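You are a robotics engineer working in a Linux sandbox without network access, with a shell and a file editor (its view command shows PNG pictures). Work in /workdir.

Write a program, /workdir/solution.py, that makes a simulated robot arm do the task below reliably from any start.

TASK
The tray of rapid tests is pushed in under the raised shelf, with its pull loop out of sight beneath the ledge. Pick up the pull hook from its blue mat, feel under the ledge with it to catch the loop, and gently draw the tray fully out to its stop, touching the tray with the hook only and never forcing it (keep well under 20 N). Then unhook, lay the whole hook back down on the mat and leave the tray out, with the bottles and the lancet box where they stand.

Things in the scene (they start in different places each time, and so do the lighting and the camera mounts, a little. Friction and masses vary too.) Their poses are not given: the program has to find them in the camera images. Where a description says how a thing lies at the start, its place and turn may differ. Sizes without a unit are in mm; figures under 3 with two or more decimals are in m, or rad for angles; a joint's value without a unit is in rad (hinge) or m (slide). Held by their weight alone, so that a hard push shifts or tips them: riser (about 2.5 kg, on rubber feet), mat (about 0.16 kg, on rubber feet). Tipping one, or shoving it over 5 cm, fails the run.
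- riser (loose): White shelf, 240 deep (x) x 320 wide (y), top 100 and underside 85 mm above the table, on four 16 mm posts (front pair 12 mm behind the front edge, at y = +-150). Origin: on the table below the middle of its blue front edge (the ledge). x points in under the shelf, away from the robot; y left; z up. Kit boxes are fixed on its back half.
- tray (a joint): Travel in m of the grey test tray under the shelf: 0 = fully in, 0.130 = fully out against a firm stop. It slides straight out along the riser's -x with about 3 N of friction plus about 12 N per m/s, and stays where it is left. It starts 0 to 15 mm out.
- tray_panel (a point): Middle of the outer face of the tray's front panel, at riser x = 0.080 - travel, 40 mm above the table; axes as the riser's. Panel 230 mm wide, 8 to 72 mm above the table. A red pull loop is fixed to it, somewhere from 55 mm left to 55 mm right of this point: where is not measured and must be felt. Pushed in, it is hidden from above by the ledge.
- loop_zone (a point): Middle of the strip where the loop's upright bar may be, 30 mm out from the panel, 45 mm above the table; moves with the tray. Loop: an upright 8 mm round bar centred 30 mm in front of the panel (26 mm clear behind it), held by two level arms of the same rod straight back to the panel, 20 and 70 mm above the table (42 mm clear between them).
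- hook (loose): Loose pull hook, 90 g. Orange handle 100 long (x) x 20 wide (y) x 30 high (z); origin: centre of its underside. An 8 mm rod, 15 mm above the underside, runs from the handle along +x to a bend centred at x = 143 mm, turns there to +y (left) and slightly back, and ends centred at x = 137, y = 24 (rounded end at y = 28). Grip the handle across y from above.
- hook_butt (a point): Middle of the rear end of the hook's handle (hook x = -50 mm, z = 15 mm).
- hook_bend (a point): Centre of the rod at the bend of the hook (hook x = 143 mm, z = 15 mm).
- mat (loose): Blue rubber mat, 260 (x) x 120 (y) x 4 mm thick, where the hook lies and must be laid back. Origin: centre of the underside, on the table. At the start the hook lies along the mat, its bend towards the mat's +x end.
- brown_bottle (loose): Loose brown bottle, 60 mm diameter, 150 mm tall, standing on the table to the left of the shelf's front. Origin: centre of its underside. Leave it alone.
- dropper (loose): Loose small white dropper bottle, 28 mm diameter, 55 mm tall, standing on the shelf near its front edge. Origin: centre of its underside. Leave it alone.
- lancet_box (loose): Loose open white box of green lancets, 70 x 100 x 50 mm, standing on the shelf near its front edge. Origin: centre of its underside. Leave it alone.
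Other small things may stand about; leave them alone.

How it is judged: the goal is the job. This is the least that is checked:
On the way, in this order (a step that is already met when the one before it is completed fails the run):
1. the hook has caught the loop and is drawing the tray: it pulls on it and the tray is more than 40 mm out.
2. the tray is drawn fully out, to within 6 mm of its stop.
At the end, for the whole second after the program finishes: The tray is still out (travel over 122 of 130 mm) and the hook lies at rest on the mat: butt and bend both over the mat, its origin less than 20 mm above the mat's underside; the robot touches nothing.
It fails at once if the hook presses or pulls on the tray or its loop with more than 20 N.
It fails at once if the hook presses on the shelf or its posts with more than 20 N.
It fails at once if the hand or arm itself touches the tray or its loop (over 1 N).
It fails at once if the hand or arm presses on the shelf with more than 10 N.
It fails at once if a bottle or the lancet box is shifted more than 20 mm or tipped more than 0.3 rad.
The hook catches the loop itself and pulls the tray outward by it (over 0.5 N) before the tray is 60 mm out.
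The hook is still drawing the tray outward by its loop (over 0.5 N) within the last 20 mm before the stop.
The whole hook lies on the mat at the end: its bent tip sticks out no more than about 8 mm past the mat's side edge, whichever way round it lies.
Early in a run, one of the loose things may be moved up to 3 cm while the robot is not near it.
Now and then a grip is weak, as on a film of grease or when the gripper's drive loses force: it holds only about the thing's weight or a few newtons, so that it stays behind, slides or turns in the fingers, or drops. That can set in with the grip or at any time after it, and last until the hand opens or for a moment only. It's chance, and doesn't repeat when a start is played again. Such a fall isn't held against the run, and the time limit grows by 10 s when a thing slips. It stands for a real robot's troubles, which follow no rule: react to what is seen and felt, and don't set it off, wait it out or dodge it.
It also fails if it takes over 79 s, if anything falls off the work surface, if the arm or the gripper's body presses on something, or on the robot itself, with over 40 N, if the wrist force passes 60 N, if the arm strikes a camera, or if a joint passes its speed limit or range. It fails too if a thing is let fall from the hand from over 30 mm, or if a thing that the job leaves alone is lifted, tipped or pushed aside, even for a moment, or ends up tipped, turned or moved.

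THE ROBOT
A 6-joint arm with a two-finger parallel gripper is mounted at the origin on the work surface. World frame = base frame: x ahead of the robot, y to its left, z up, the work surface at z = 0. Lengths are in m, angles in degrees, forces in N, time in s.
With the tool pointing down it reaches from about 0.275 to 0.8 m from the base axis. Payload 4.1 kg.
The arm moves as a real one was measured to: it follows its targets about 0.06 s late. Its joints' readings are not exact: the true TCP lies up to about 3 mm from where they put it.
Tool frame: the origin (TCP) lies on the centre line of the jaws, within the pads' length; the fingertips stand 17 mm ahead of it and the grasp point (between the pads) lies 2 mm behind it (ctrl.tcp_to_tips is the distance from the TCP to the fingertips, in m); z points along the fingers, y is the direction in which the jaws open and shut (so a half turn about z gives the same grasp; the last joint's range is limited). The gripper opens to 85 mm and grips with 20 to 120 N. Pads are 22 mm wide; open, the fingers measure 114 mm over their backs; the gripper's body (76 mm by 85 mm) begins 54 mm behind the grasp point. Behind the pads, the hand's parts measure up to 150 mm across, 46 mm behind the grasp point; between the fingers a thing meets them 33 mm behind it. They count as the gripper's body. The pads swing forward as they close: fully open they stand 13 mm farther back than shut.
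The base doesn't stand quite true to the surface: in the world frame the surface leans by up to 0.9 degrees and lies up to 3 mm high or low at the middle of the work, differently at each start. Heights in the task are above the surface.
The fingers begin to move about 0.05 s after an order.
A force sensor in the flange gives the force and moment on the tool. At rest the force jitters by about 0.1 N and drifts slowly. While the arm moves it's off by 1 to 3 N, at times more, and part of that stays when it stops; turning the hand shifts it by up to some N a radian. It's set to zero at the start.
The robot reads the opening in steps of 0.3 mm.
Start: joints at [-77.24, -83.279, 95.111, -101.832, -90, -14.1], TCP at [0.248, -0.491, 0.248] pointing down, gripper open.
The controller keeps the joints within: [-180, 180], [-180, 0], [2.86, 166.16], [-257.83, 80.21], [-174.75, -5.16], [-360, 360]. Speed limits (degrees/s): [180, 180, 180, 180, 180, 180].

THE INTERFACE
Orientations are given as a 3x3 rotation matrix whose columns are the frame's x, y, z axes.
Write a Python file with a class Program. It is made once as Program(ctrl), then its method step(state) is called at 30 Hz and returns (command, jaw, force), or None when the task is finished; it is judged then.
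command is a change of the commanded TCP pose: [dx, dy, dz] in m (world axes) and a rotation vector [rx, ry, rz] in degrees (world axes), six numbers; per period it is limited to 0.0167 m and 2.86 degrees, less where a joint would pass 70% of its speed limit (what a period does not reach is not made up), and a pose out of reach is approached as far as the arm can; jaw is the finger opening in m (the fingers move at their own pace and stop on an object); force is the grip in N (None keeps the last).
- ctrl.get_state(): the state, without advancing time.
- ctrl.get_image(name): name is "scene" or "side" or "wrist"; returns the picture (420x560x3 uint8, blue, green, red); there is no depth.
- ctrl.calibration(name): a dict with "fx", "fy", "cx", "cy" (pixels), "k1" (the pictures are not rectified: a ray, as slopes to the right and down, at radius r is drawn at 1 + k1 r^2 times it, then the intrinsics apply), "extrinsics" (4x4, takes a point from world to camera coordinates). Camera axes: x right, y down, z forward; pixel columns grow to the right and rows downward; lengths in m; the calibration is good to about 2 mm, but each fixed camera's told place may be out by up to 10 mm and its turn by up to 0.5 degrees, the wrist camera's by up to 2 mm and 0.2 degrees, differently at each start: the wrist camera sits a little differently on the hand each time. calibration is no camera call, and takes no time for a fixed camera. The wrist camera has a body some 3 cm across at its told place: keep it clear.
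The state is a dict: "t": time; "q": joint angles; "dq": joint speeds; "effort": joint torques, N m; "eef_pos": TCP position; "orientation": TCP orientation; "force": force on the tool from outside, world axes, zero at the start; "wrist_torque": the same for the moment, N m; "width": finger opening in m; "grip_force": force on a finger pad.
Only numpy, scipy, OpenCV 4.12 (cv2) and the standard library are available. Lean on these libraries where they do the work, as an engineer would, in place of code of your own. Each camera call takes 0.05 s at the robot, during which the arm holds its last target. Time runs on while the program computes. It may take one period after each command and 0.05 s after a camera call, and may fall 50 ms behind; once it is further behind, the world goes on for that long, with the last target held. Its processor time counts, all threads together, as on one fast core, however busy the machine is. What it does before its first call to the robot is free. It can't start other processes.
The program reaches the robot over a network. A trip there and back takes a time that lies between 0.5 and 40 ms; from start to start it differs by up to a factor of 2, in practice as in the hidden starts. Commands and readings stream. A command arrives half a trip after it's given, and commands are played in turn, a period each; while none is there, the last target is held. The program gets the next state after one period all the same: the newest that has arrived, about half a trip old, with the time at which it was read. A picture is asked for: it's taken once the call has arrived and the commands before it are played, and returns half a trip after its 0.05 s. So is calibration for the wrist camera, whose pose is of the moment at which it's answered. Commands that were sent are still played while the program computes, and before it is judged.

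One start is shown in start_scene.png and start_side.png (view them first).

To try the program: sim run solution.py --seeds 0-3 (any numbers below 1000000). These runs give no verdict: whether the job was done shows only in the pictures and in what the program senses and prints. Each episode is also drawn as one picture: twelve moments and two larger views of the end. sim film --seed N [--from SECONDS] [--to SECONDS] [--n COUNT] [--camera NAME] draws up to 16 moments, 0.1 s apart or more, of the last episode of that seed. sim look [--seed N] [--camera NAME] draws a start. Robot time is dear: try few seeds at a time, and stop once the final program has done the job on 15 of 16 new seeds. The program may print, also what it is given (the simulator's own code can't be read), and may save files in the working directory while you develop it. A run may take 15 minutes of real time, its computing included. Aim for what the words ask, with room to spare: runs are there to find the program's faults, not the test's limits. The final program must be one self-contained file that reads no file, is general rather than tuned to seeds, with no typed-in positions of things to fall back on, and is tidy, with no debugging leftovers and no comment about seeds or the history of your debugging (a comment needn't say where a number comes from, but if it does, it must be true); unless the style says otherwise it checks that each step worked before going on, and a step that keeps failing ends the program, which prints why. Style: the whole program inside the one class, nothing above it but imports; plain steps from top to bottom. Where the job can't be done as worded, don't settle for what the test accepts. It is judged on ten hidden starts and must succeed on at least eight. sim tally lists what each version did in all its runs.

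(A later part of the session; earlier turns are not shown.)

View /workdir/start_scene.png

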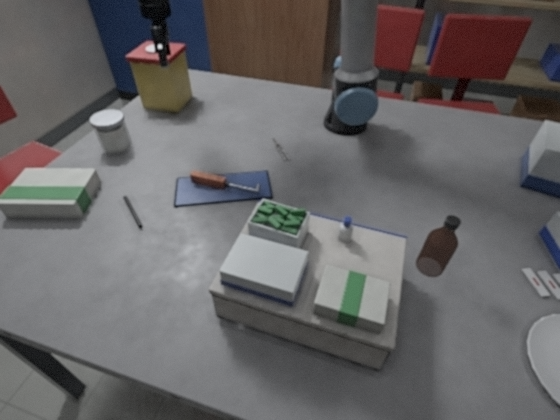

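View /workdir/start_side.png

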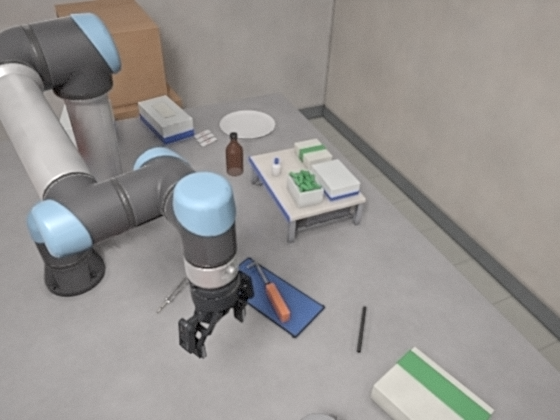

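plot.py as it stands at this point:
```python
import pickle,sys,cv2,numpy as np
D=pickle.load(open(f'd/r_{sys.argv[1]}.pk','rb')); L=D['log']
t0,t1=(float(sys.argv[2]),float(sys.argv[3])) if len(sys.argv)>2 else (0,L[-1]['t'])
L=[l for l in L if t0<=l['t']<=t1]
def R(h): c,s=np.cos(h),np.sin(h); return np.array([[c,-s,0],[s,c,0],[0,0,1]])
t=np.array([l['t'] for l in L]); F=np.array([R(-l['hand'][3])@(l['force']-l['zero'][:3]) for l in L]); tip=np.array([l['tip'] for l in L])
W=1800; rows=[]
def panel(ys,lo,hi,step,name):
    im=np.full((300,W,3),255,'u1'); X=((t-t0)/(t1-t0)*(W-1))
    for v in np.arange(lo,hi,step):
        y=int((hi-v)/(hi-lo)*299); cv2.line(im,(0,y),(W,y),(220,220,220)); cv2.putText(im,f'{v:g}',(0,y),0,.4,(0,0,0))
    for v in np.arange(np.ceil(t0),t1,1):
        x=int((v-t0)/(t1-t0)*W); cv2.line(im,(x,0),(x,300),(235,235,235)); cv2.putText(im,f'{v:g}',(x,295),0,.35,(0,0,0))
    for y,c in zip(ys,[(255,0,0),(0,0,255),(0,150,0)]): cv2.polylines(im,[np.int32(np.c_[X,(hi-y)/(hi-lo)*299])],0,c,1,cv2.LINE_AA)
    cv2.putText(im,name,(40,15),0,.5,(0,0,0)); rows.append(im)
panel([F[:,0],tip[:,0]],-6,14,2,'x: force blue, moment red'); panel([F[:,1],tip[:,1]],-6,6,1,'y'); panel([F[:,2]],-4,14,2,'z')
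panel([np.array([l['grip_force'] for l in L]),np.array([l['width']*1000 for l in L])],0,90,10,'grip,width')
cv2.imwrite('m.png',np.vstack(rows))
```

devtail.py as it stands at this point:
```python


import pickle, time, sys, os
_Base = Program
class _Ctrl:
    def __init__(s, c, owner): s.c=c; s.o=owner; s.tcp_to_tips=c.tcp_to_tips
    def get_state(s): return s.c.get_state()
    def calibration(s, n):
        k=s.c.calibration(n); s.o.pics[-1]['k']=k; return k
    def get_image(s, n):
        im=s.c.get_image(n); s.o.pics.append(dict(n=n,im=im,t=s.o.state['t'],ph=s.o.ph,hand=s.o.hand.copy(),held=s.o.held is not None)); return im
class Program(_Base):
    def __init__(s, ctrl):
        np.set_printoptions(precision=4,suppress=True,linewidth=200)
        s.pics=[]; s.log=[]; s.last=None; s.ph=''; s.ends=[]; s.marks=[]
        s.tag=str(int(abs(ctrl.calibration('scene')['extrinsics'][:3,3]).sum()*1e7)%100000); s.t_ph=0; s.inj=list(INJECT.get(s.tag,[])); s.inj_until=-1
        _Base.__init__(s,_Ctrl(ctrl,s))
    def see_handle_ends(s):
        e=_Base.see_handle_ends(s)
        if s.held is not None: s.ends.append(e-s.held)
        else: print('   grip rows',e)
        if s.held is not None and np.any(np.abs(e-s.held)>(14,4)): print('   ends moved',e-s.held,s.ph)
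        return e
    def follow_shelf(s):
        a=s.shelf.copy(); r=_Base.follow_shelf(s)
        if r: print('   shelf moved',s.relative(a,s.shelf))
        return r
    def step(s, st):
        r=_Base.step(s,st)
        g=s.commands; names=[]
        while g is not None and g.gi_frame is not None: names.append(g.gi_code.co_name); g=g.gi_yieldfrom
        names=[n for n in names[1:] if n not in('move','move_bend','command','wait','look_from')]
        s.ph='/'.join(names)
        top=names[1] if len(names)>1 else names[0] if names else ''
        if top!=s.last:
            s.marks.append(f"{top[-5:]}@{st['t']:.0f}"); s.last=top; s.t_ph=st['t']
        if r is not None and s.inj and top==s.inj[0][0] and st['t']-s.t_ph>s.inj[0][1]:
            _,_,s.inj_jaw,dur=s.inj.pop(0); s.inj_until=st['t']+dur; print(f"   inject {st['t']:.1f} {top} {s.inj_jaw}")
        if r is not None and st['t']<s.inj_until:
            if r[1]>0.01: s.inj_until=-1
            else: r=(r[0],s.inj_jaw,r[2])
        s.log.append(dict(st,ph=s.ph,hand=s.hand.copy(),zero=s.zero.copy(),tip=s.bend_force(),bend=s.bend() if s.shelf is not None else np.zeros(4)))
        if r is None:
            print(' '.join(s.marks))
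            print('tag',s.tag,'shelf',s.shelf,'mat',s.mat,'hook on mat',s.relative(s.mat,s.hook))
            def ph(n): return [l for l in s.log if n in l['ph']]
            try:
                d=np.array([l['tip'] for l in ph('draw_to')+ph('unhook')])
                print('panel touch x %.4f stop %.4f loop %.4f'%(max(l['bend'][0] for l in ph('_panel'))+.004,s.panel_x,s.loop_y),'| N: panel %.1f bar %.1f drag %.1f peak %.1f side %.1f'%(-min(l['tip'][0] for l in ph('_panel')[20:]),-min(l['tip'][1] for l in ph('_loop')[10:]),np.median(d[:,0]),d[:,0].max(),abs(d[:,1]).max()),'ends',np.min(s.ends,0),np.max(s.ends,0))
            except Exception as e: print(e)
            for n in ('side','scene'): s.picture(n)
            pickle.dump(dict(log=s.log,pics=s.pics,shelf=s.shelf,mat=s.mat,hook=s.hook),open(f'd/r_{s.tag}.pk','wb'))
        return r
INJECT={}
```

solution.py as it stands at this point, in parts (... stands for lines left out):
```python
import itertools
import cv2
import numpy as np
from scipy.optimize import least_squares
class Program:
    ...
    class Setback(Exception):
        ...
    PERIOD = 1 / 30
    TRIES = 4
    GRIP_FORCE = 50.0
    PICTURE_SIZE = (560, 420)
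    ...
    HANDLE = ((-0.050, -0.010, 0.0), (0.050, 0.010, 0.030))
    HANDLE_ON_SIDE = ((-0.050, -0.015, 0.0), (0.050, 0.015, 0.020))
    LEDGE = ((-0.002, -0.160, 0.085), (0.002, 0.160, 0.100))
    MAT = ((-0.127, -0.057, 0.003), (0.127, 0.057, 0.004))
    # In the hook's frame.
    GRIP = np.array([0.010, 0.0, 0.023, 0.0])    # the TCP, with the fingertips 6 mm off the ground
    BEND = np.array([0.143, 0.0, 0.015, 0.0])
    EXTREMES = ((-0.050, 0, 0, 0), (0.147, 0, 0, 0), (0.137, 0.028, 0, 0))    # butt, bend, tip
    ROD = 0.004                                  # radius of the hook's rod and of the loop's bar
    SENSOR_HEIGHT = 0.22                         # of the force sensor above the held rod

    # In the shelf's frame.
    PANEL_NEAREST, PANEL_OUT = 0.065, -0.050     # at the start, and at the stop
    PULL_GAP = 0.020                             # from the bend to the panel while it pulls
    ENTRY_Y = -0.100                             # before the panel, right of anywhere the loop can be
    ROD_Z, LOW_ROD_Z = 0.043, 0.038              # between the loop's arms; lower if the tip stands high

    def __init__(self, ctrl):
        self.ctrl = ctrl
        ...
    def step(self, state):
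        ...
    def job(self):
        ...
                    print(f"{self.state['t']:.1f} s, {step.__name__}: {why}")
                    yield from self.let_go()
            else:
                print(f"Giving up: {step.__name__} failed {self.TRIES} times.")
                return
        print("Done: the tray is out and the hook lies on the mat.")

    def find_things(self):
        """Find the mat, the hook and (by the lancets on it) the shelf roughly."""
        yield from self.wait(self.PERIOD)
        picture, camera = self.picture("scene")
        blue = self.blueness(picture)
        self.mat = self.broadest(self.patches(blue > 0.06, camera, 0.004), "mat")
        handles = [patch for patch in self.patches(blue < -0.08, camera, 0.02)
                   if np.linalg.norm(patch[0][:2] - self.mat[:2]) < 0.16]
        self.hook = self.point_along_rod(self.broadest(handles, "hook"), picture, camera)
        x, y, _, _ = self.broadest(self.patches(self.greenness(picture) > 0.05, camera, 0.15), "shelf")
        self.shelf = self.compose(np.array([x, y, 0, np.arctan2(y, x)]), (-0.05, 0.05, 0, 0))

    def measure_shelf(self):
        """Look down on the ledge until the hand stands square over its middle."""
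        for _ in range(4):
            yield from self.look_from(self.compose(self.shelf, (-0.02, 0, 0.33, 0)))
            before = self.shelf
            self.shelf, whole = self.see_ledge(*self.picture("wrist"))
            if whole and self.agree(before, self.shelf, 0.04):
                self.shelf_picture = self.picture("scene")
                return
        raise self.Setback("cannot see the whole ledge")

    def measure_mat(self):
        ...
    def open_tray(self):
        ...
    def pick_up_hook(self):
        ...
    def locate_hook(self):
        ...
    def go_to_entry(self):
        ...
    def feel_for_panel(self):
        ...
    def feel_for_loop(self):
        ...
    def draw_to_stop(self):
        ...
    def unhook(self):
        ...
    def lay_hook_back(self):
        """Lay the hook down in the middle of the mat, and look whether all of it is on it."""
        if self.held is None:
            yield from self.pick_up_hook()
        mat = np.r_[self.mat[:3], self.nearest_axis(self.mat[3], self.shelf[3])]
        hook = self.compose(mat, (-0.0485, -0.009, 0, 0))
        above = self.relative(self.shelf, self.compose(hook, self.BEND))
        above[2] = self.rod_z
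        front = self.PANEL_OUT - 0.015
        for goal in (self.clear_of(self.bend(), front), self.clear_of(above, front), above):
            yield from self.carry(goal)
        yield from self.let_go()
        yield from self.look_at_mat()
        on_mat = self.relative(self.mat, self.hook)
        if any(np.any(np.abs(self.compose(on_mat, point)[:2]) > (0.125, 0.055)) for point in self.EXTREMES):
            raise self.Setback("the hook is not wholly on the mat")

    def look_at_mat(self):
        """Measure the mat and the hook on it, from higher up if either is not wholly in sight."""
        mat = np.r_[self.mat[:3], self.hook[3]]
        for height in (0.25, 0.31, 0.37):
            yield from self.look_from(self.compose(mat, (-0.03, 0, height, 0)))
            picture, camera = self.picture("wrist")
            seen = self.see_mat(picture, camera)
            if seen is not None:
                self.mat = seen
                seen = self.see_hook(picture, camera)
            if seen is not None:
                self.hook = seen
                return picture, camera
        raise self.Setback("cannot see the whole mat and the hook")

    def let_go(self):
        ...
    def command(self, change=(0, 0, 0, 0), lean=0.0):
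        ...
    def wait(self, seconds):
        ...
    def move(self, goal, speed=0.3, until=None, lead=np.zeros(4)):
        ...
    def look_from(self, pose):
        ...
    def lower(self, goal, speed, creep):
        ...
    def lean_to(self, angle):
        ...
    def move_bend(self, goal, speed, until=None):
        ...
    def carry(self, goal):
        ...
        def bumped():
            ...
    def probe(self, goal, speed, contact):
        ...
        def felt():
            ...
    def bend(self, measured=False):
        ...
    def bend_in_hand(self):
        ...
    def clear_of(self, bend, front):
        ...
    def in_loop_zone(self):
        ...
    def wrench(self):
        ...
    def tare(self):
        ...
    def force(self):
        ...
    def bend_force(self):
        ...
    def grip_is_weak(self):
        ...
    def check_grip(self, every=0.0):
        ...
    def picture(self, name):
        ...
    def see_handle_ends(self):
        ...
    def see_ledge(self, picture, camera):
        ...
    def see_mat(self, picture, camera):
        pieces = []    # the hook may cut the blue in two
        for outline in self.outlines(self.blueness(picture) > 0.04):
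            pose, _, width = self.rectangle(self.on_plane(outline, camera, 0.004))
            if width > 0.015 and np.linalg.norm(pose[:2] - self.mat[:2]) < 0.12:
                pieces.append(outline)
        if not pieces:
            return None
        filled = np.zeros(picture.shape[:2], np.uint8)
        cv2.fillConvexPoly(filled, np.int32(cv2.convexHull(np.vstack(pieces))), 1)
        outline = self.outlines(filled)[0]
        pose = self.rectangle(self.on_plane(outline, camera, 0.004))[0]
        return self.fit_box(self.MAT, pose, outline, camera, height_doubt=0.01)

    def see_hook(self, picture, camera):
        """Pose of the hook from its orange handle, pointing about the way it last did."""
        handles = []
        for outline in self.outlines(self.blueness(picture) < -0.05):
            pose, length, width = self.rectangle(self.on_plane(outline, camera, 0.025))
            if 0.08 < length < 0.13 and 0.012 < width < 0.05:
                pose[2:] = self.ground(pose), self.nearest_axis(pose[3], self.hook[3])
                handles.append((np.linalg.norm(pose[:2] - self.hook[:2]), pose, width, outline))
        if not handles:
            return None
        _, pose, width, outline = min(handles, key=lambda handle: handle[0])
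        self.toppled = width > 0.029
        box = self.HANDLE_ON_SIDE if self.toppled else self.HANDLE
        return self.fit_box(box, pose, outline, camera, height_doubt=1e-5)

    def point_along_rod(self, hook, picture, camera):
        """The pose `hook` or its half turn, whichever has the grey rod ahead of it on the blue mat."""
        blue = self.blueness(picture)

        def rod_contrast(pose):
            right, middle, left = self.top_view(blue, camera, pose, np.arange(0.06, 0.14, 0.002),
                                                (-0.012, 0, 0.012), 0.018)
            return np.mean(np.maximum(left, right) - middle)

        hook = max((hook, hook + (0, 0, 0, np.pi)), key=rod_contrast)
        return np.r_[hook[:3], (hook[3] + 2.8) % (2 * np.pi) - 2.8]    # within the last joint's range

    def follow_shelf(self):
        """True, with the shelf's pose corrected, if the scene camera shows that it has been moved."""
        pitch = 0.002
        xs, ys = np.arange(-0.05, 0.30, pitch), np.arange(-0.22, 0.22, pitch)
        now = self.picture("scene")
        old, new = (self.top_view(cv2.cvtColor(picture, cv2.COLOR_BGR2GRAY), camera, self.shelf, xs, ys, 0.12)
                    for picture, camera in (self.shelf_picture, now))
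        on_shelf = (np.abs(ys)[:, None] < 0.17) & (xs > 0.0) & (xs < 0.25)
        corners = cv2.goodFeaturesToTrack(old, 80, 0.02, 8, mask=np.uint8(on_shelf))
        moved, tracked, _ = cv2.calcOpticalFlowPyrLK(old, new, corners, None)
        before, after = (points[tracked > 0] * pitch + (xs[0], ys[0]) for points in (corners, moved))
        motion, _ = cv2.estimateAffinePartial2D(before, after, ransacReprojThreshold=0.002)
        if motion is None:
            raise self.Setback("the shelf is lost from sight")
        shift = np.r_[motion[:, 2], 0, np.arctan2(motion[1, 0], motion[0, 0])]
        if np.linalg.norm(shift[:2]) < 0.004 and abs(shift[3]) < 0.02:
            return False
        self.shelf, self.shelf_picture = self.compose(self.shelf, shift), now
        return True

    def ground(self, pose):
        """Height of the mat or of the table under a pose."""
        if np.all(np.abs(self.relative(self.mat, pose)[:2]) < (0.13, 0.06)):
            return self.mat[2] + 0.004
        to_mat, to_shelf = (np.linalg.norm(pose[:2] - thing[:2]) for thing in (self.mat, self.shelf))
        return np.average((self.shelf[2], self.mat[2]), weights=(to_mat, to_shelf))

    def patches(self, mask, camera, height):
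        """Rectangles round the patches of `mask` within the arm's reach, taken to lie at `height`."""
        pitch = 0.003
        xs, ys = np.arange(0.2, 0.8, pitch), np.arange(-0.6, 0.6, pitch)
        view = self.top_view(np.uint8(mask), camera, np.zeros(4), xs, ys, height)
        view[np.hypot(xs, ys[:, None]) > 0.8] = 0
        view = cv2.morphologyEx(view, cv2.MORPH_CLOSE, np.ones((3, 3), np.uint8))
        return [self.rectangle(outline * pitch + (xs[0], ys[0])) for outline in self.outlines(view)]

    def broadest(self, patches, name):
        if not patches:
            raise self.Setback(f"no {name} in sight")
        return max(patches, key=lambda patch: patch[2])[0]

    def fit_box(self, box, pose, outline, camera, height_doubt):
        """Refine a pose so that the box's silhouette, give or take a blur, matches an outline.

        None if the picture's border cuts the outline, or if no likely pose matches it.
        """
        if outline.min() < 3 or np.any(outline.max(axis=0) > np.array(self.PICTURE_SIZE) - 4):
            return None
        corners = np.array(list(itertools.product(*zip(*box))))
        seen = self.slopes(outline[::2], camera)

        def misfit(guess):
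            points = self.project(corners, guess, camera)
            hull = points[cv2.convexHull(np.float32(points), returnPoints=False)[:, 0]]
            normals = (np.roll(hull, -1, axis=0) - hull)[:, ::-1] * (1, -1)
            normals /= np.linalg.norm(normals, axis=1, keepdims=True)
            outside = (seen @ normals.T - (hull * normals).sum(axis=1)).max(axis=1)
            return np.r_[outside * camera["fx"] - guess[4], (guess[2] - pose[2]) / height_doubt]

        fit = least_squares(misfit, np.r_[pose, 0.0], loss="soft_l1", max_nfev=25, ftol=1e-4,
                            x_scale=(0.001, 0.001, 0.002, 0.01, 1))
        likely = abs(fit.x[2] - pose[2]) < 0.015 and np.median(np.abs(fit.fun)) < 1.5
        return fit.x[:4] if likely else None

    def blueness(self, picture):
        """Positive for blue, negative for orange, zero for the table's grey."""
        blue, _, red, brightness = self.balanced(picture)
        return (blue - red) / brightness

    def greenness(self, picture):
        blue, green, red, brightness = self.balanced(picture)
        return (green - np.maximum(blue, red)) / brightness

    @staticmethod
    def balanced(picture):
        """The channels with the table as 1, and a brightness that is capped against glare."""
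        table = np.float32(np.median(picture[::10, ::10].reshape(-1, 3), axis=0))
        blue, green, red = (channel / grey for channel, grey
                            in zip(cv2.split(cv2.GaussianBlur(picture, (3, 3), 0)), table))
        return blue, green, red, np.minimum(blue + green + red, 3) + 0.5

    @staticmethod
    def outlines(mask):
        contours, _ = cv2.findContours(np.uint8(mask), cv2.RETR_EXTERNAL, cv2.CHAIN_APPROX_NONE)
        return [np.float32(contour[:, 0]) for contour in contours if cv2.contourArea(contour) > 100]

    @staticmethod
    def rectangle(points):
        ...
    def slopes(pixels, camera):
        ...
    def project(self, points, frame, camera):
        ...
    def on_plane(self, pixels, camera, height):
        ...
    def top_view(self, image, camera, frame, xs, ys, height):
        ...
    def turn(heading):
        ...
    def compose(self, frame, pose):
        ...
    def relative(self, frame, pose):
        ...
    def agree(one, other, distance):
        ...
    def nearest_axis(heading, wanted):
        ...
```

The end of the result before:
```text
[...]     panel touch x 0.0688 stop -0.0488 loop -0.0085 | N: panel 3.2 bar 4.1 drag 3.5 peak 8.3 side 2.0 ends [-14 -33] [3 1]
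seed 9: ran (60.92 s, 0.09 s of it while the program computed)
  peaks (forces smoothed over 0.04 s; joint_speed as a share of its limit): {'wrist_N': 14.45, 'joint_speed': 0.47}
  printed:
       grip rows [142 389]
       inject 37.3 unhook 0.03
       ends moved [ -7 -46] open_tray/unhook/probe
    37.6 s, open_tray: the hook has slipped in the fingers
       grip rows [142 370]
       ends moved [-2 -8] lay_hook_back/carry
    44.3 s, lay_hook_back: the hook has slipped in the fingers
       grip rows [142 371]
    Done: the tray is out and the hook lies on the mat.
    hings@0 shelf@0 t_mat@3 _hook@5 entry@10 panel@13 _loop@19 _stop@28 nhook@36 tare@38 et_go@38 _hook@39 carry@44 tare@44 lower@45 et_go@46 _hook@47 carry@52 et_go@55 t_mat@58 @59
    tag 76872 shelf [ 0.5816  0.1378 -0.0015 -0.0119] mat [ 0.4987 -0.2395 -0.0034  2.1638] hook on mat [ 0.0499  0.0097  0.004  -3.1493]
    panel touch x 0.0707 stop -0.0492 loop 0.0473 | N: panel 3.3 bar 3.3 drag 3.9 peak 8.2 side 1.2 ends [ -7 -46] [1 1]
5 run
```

```bash
cd /workdir; sim film --seed 8 --from 26 --to 60 --n 16 --camera side; cp pics/$(ls -t pics | head -1) m3.png; python3 plot.py 39759 28 58;  python3 - <<'E'
import pickle,cv2,numpy as np
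r=[]
for t in '23492 39759 18647 54329 76872'.split():
    D=pickle.load(open(f'd/r_{t}.pk','rb')); P=D['pics']; r.append(np.vstack([P[-3]['im'][:,80:480],P[-2]['im'][:,80:480]]))
cv2.imwrite('m2.png',np.hstack(r))
D=pickle.load(open('d/r_76872.pk','rb'))
print([(round(l['t'],1),round(l['grip_force'])) for l in D['log'] if 42.5<l['t']<45][::3])
E
```

View /workdir/m3.png

View /workdir/m.png

View /workdir/m2.png

```text
picture: /workdir/pics/part_1_8.png
[(42.5, 50), (42.6, 50), (42.7, 50), (42.8, 50), (42.9, 50), (43.1, 50), (43.2, 50), (43.3, 50), (43.4, 50), (43.5, 50), (43.6, 50), (43.7, 50), (43.8, 50), (44.0, 7), (44.0, 55), (44.1, 55), (44.2, 55), (44.4, 55), (44.5, 55), (44.6, 55), (44.7, 55), (44.8, 55), (44.9, 55)]
```

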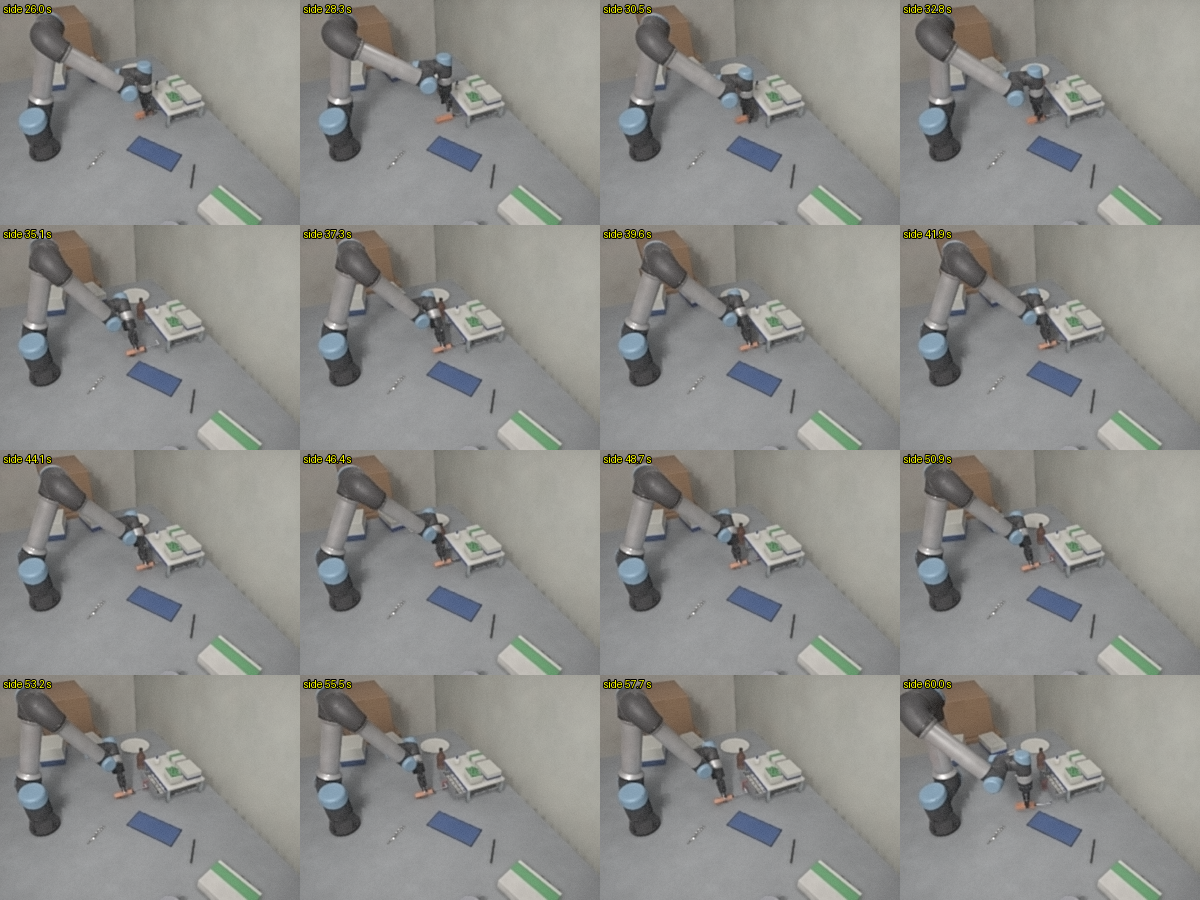

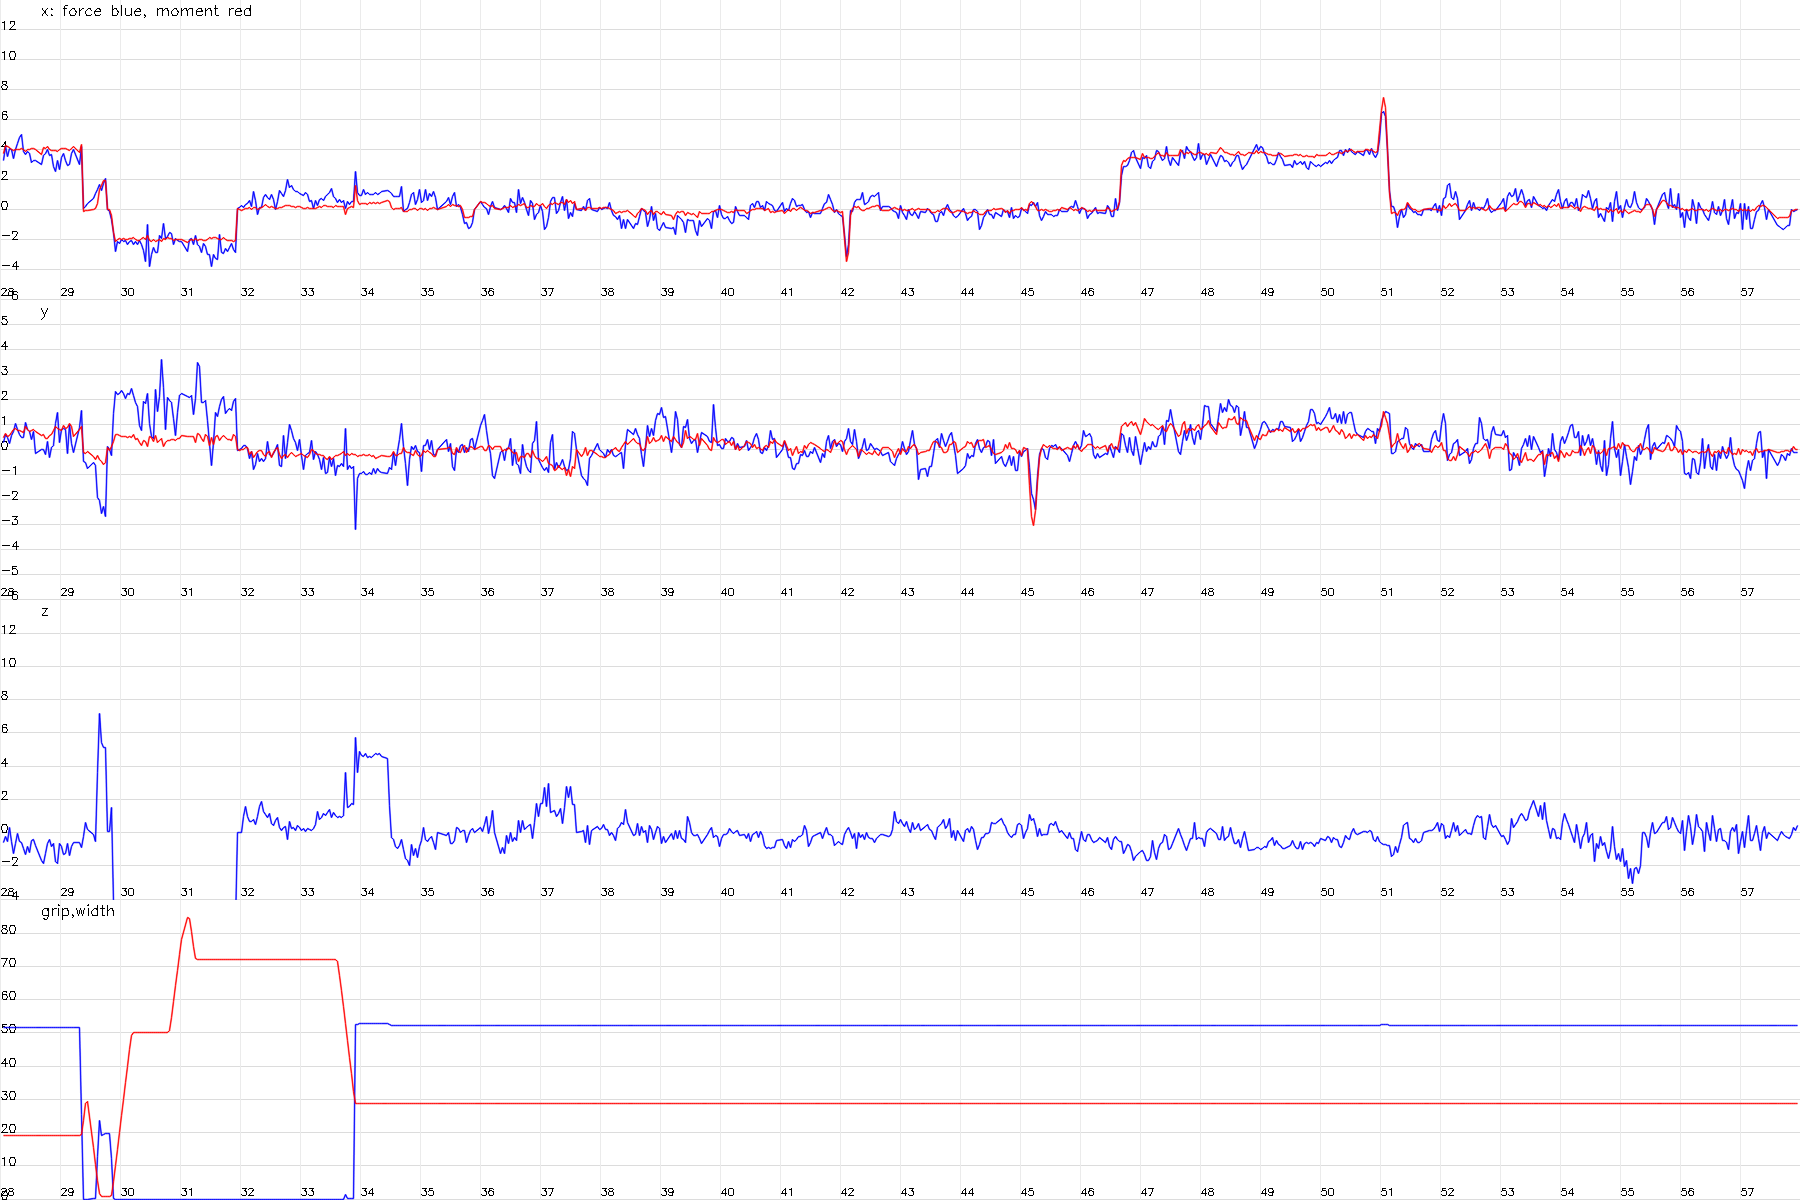

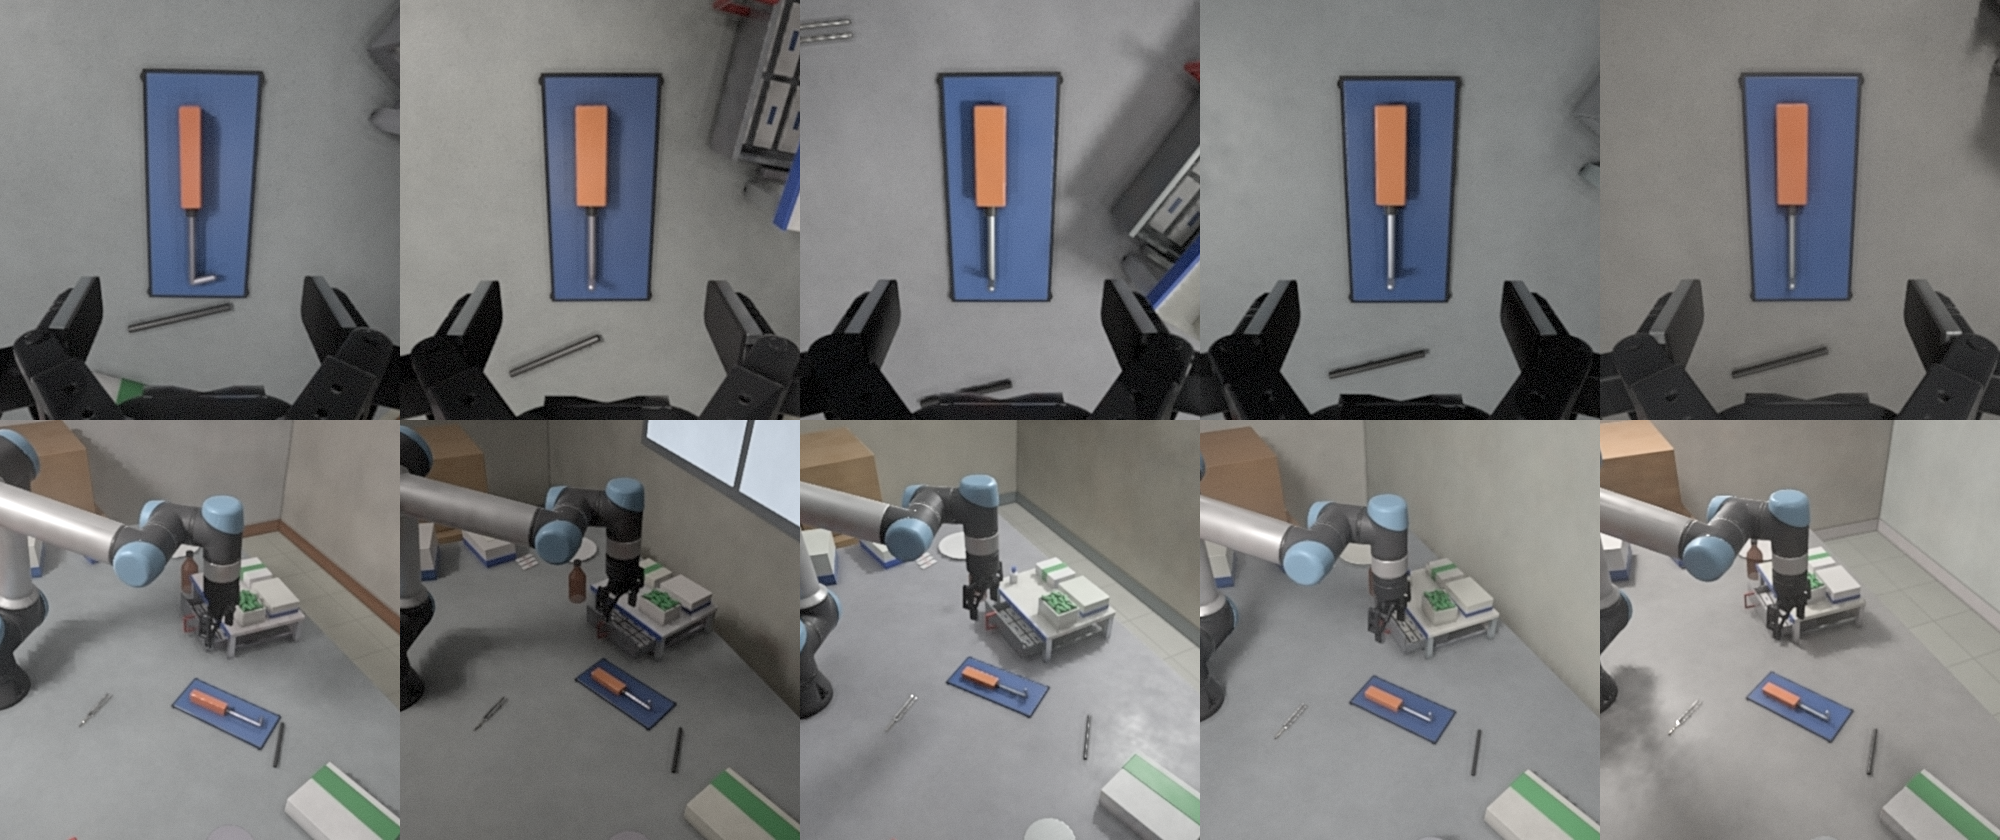

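```bash
cd /workdir; cat > off6.py <<'E'
import pickle,glob,numpy as np,solution,cv2
from solution import Program
np.set_printoptions(precision=3,suppress=True,linewidth=200)
P=Program.__new__(Program); rng=np.random.default_rng(0)
def rectdist(p,x0,x1,y0,y1): return np.hypot(np.maximum(0,np.maximum(x0-p[:,0],p[:,0]-x1)),np.maximum(0,np.maximum(y0-p[:,1],p[:,1]-y1))).min()
for f in sorted(glob.glob('d/r_*')):
    D=pickle.load(open(f,'rb')); S=[p for p in D['pics'] if p['n']=='scene']
    im,k=S[0]['im'],S[0]['k']; b=P.blueness(im)
    sz=lambda ps:[f"{l*1e3:.0f}x{w*1e3:.0f}" for _,l,w in ps]
    print(f[4:9],'blue',sz(P.patches(b>.06,k,.004)),'or',sz(P.patches(b<-.08,k,.02)),'gr',sz(P.patches(P.greenness(im)>.05,k,.15)))
    errs=[]
    for s in S[2:4]:
      for i in range(6):
        a=rng.uniform(0,6.3); sh=np.array([.03*np.cos(a),.03*np.sin(a),0,rng.uniform(-.1,.1)])
        true=P.compose(D['shelf'],sh)
        def T(p): M=np.eye(4);M[:3,:3]=P.turn(p[3]);M[:3,3]=p[:3];return M
        k2=dict(s['k'],extrinsics=s['k']['extrinsics']@T(D['shelf'])@np.linalg.inv(T(true)))
        P.shelf=D['shelf'].copy(); P.shelf_picture=(S[1]['im'],S[1]['k']); P.picture=lambda n:(s['im'],k2)
        P.follow_shelf(); errs.append(abs(P.relative(true,P.shelf)))
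    print('     follow err mm/mrad',np.max(errs,0)*1000,end=' ')
    out=False; dh=dk=9
    for l in D['log']:
        if 'unhook' in l['ph']: out=True
        if l['hand'][2]<.15 and not any(w in l['ph'] for w in('feel','draw','unhook')):
            h=P.relative(D['shelf'],l['hand']); R=P.turn(h[3])[:2,:2]
            hand=np.array([(x,y) for x in np.linspace(-.043,.043,5) for y in np.linspace(-.075,.075,7)])@R.T+h[:2]
            hook=np.array([(-.06,0),(0,0),(.07,0),(.137,0),(.127,.028)])@R.T+h[:2]
            ob=[(0,.24,-.16,.16)]+([(-.05,0,-.115,.115),(-.084,0,-.06,.06)] if out else [])
            dh=min(dh,*[rectdist(hand,*o) for o in ob])
            if 'carry' in l['ph']: dk=min(dk,*[rectdist(hook,*o) for o in ob[:2]])
    print('clear hand %.0f hook %.0f'%(dh*1e3,dk*1e3))
E
python3 off6.py
```

```text
18647 blue ['258x125'] or ['81x56', '104x50'] gr ['92x64']
     follow err mm/mrad [0.195 0.502 0.    3.416] clear hand 41 hook 21
23492 blue ['153x39', '262x126'] or ['102x42'] gr ['84x54']
     follow err mm/mrad [0.445 0.556 0.    3.147] clear hand 74 hook 21
29016 blue ['124x28', '255x119'] or ['105x52', '103x48'] gr ['60x29', '90x66']
     follow err mm/mrad [0.196 0.551 0.    4.352] clear hand 85 hook 21
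39759 blue ['146x32', '255x120'] or ['102x42'] gr ['87x62']
     follow err mm/mrad [0.493 0.2   0.    3.18 ] clear hand 34 hook 5
4035. blue ['134x35', '260x123'] or ['102x48'] gr ['91x64']
     follow err mm/mrad [0.34  0.291 0.    4.517] clear hand 86 hook 21
54329 blue ['103x28', '109x103'] or ['100x40'] gr ['90x63']
     follow err mm/mrad [0.349 0.379 0.    3.252] clear hand 32 hook 0
65348 blue ['142x32', '258x118'] or ['99x42'] gr ['86x57']
     follow err mm/mrad [0.32  0.417 0.    2.351] clear hand 71 hook 21
74537 blue ['105x30', '253x117'] or ['82x58', '106x46'] gr ['87x60']
     follow err mm/mrad [0.347 0.307 0.    3.744] clear hand 82 hook 21
76872 blue ['134x30', '257x122'] or ['96x57', '106x49'] gr ['87x66']
     follow err mm/mrad [0.113 0.304 0.    2.851] clear hand 63 hook 5
96551 blue ['143x34', '126x49', '254x121'] or ['115x56', '99x40'] gr ['48x24', '84x57']
     follow err mm/mrad [0.551 0.297 0.    6.418] clear hand 75 hook 21
```

```bash
cd /workdir; python3 - <<'E'
import pickle,numpy as np,cv2
from solution import Program
P=Program.__new__(Program)
D=pickle.load(open('d/r_54329.pk','rb')); im=D['pics'][0]['im']; b=P.blueness(im)
m=np.dstack([(b>.06)*255,(b>.035)*120,(b<-.08)*255]).astype('u1')
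cv2.imwrite('m.png',cv2.resize(np.hstack([im[140:300,130:330],m[140:300,130:330]]),None,fx=4,fy=4))
E
```

View /workdir/m.png

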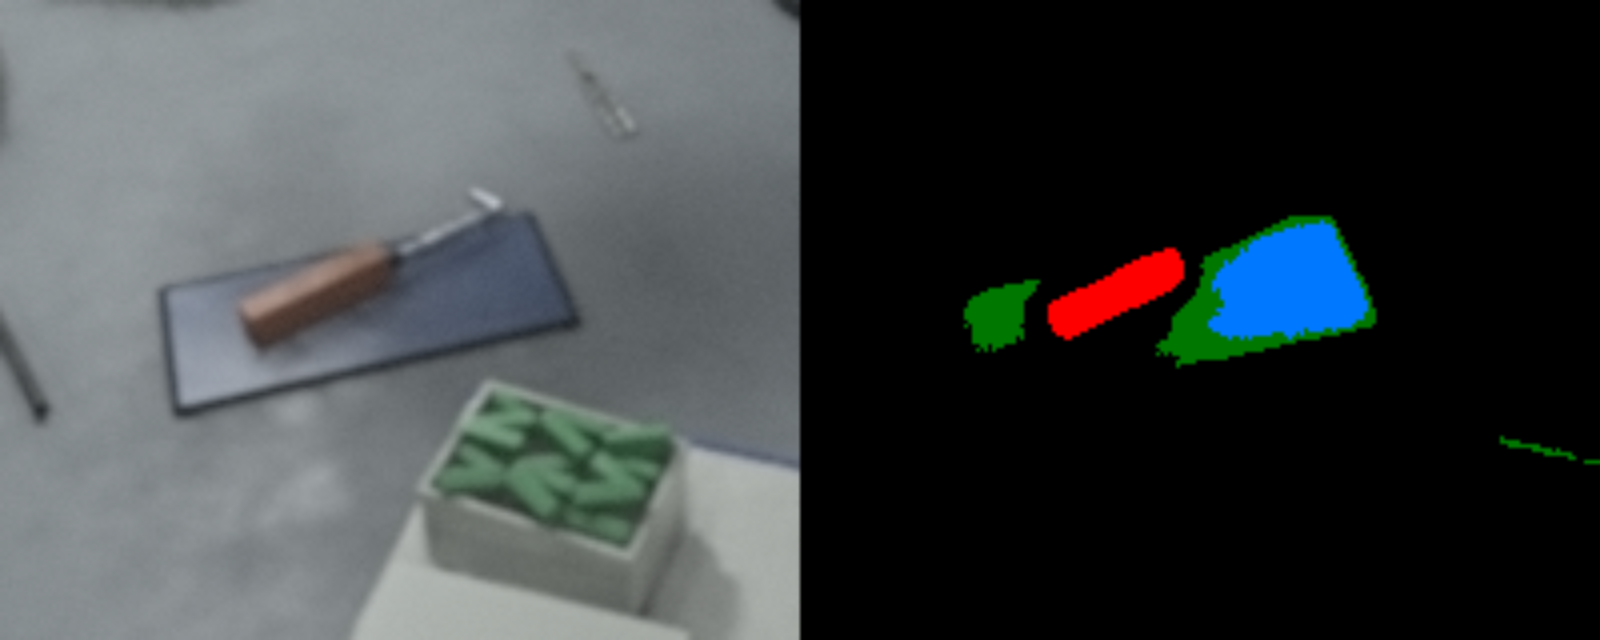

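```bash
cd /workdir; cat > off7.py <<'E'
import pickle,glob,numpy as np,cv2
from solution import Program
np.set_printoptions(precision=3,suppress=True,linewidth=200)
P=Program.__new__(Program)
def contrast(im,k,pose):
    v=P.top_view(cv2.GaussianBlur(im,(3,3),0),k,pose,np.arange(.06,.135,.002),np.arange(-.014,.0141,.002),.015).astype('f4')
    d=lambda a,b:np.abs(a-b).sum(-1)
    return np.median(np.minimum(d(v[5:-5],v[:-10]),d(v[5:-5],v[10:])).max(0))
for f in sorted(glob.glob('d/r_*')):
    D=pickle.load(open(f,'rb')); P.shelf,P.mat=D['shelf'],D['mat']; o=[]; g=[]
    h0=[p for p in D['pics'] if 'locate' in p['ph']][0]['hand']
    im,k=D['pics'][0]['im'],D['pics'][0]['k']; B,G,R,T=P.balanced(im); b=P.blueness(im)
    for pose,l,w in P.patches(b<-.06,k,.02):
        xs=np.arange(-.02,.02,.002); r=P.top_view(R,k,pose,xs,xs/2,.02); bb=P.top_view(b,k,pose,xs,xs/2,.02)
        s=f"{l*1e3:.0f}x{w*1e3:.0f} R{np.median(r):.2f} b{np.median(bb):.2f}"
        if np.linalg.norm(pose[:2]-h0[:2])<.06:
            pose[3]=P.nearest_axis(pose[3],h0[3]); s='H '+s+f" rod {contrast(im,k,pose):.0f}/{contrast(im,k,pose+(0,0,0,np.pi)):.0f}"
        o.append(s)
    for p in D['pics']:
        if p['n']=='wrist' and 'k' in p and 'look_at_mat' in p['ph']:
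            P.hook=p['hand']; h=P.see_hook(p['im'],p['k'])
            v=P.top_view(P.blueness(p['im']),p['k'],P.mat,np.arange(-.12,.12,.003),(-.05,.05),.004)
            g.append(f"rod {contrast(p['im'],p['k'],h):.0f}/{contrast(p['im'],p['k'],h+(0,0,0,np.pi)):.0f} blue{np.percentile(v,25):.2f}")
    print(f[4:9],o,g)
E
python3 off7.py
```

```text
18647 ['92x60 R0.72 b-0.10', 'H 107x52 R1.30 b-0.19 rod 158/3'] ['rod 276/7 blue0.14', 'rod 282/7 blue0.14']
23492 ['56x55 R0.63 b-0.06', 'H 104x47 R0.97 b-0.14 rod 54/15'] ['rod 309/22 blue0.12', 'rod 70/5 blue0.13']
29016 ['116x57 R0.70 b-0.10', 'H 104x52 R1.37 b-0.20 rod 160/3'] ['rod 147/0 blue0.14', 'rod 86/0 blue0.14']
39759 ['73x55 R0.64 b-0.07', 'H 105x46 R0.89 b-0.17 rod 118/5'] ['rod 145/8 blue0.11', 'rod 130/9 blue0.13']
4035. ['H 103x51 R1.12 b-0.21 rod 52/3'] ['rod 91/6 blue0.16', 'rod 146/6 blue0.16']
54329 ['94x57 R0.67 b-0.08', 'H 104x46 R0.99 b-0.12 rod 66/10'] ['rod 344/4 blue0.09', 'rod 369/6 blue0.10', 'rod 275/5 blue0.13']
65348 ['48x48 R0.62 b-0.06', 'H 100x46 R0.90 b-0.14 rod 20/6'] ['rod 122/4 blue0.14', 'rod 132/0 blue0.14']
74537 ['98x60 R0.58 b-0.13', 'H 108x50 R1.23 b-0.20 rod 44/9'] ['rod 246/0 blue0.13', 'rod 168/2 blue0.14']
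76872 ['109x59 R0.61 b-0.10', 'H 108x53 R1.40 b-0.21 rod 99/4'] ['rod 152/6 blue0.14', 'rod 134/6 blue0.13']
96551 ['134x59 R0.49 b-0.12', 'H 104x43 R0.67 b-0.16 rod 74/17'] ['rod 281/0 blue0.13', 'rod 173/0 blue0.15']
```

```bash
cd /workdir; python3 - <<'E'
s=open('solution.py').read()
def rep(a,b,n=1):
    global s
    assert s.count(a)==n,(s.count(a),a); s=s.replace(a,b)
def between(a,b,new):
    global s
    i=s.index(a); j=s.index(b,i); s=s[:i]+new+s[j:]
between("    def find_things","    def measure_shelf",'''    def find_things(self):
        """Find the hook, the mat under it and (by the lancets on it) the shelf roughly."""
        yield from self.wait(self.PERIOD)
        picture, camera = self.picture("scene")
        blue, green, red = self.balanced(picture)
        handle = self.rough_pose("hook", red - green, 0.03, 0.02, camera)
        self.hook = self.point_along_rod(handle, picture, camera)
        self.mat = self.compose(self.hook, -self.HOOK_ON_MAT)
        x, y, _, _ = self.rough_pose("shelf", green - np.maximum(blue, red), 0.07, 0.15, camera)
        self.shelf = self.compose(np.array([x, y, 0, np.arctan2(y, x)]), (-0.05, 0.05, 0, 0))

''')
rep("hook = self.compose(mat, (-0.0485, -0.009, 0, 0))","hook = self.compose(mat, self.HOOK_ON_MAT)")
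rep('''    # In the shelf's frame.
''','''    # In the mat's frame.
    HOOK_ON_MAT = np.array([-0.0485, -0.009, 0.0, 0.0])    # with equal margins all round

    # In the shelf's frame.
''')
between("    def patches(","    def fit_box",'''    def rough_pose(self, name, colour, size, height, camera):
        """Pose of the patch within reach, at least `size` across, where `colour` is strongest."""
        pitch = 0.003
        xs, ys = np.arange(0.2, 0.8, pitch), np.arange(-0.6, 0.6, pitch)
        view = self.top_view(colour, camera, np.zeros(4), xs, ys, height)
        view[np.hypot(xs, ys[:, None]) > 0.8] = 0
        view = cv2.blur(view, (round(size / pitch),) * 2)
        _, strength, _, peak = cv2.minMaxLoc(view)
        for outline in self.outlines(view > strength / 2):
            if strength > 0.06 and cv2.pointPolygonTest(outline, peak, False) >= 0:
                return self.rectangle(outline * pitch + (xs[0], ys[0]))[0]
        raise self.Setback(f"no {name} in sight")

''')
between("    def point_along_rod","        hook = max((hook",'''    def point_along_rod(self, hook, picture, camera):
        """The pose `hook` or its half turn, whichever has the rod ahead of the handle."""
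        smooth = np.float32(cv2.GaussianBlur(picture, (3, 3), 0))

        def rod_contrast(pose):
            view = self.top_view(smooth, camera, pose, np.arange(0.06, 0.135, 0.002),
                                 np.linspace(-0.014, 0.014, 15), self.BEND[2])
            right, left = (np.abs(view[5:-5] - side).sum(axis=2) for side in (view[:-10], view[10:]))
            return np.median(np.minimum(right, left).max(axis=0))

''')
between("    def blueness","    @staticmethod\n    def outlines",'''    def blueness(self, picture):
        """Positive for blue, negative for orange. Shadows are evened out, but glare is not."""
        blue, green, red = self.balanced(picture)
        return (blue - red) / (np.minimum(blue + green + red, 3) + 0.5)

    @staticmethod
    def balanced(picture):
        """The colour channels, scaled so that the table, which fills most of the picture, is 1."""
        table = np.float32(np.median(picture[::10, ::10].reshape(-1, 3), axis=0))
        return [channel / grey for channel, grey in zip(cv2.split(cv2.GaussianBlur(picture, (3, 3), 0)), table)]

''')
rep("np.linalg.norm(pose[:2] - self.mat[:2]) < 0.12","np.linalg.norm(pose[:2] - self.mat[:2]) < 0.18")
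rep("(0.25, 0.31, 0.37)","(0.26, 0.33, 0.40)")
rep("width > 0.029","width > 0.030")
rep('''        """True, with the shelf's pose corrected, if the scene camera shows that it has been moved."""''','''        """Correct the shelf's pose if the scene camera shows that it has been moved."""''')
rep('''        if np.linalg.norm(shift[:2]) < 0.004 and abs(shift[3]) < 0.02:
            return False
        self.shelf, self.shelf_picture = self.compose(self.shelf, shift), now
        return True
''','''        if np.linalg.norm(shift[:2]) > 0.003 or abs(shift[3]) > 0.015:
            self.shelf, self.shelf_picture = self.compose(self.shelf, shift), now
''')
open('solution.py','w').write(s)
d=open('devtail.py').read()
d=d.replace("if r: print('   shelf moved'","if np.any(a!=s.shelf): print('   shelf moved'")
open('devtail.py','w').write(d)
E
for s in 20 21 22 23 24 25; do :; done
cat > off8.py <<'E'
import pickle,glob,numpy as np,cv2
from solution import Program
np.set_printoptions(precision=3,suppress=True,linewidth=200)
P=Program.__new__(Program); mm=cv2.minMaxLoc; o=[]
def mm2(v):
    r=mm(v); w=v.copy(); cv2.circle(w,r[3],33,0,-1); o.append(f"{r[1]:.2f}/{w.max():.2f}"); return r
cv2.minMaxLoc=mm2
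for f in sorted(glob.glob('d/r_*')):
    D=pickle.load(open(f,'rb')); o.clear(); P.wait=lambda s:iter(()); P.picture=lambda n:(D['pics'][0]['im'],D['pics'][0]['k'])
    list(P.find_things()); h0=[p for p in D['pics'] if 'locate' in p['ph']][0]['hand']
    print(f,o,P.relative(h0,P.hook)[[0,1,3]],P.mat[:2]-D['mat'][:2],P.relative(D['shelf'],P.shelf))
E
python3 off8.py
```

```text
d/r_18647.pk ['0.40/0.16', '0.26/0.12'] [-0.021  0.    -0.012] [-0.007  0.014] [ 0.037 -0.031 -0.001 -0.184]
d/r_23492.pk ['0.31/0.12', '0.15/0.05'] [-0.016  0.019  0.018] [-0.022 -0.02 ] [ 0.028 -0.041  0.002 -0.066]
d/r_29016.pk ['0.47/0.17', '0.27/0.13'] [-0.009  0.015  0.021] [0.034 0.03 ] [ 0.04  -0.019  0.    -0.283]
d/r_39759.pk ['0.31/0.12', '0.17/0.01'] [-0.008  0.001  0.07 ] [0.02  0.017] [ 0.046 -0.019 -0.002 -0.349]
d/r_4035.pk ['0.46/0.10', '0.24/0.02'] [-0.004  0.003  0.003] [ 0.041 -0.02 ] [ 0.043 -0.04  -0.001 -0.107]
d/r_54329.pk ['0.26/0.15', '0.21/0.01'] [-0.019 -0.004  0.017] [-0.02  -0.004] [ 0.034 -0.032  0.003 -0.054]
d/r_65348.pk ['0.29/0.10', '0.16/0.10'] [-0.016  0.002  0.004] [ 0.018 -0.013] [ 0.012 -0.009  0.001  0.138]
d/r_74537.pk ['0.44/0.20', '0.21/0.09'] [-0.003 -0.012 -0.02 ] [0.031 0.01 ] [ 0.019 -0.024 -0.     0.32 ]
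d/r_76872.pk ['0.47/0.15', '0.23/0.06'] [-0.018  0.001  0.007] [-0.001  0.013] [ 0.028 -0.01   0.002  0.138]
d/r_96551.pk ['0.28/0.17', '0.16/0.07'] [-0.005 -0.001 -0.042] [ 0.011 -0.028] [ 0.016 -0.038  0.005  0.125]
```

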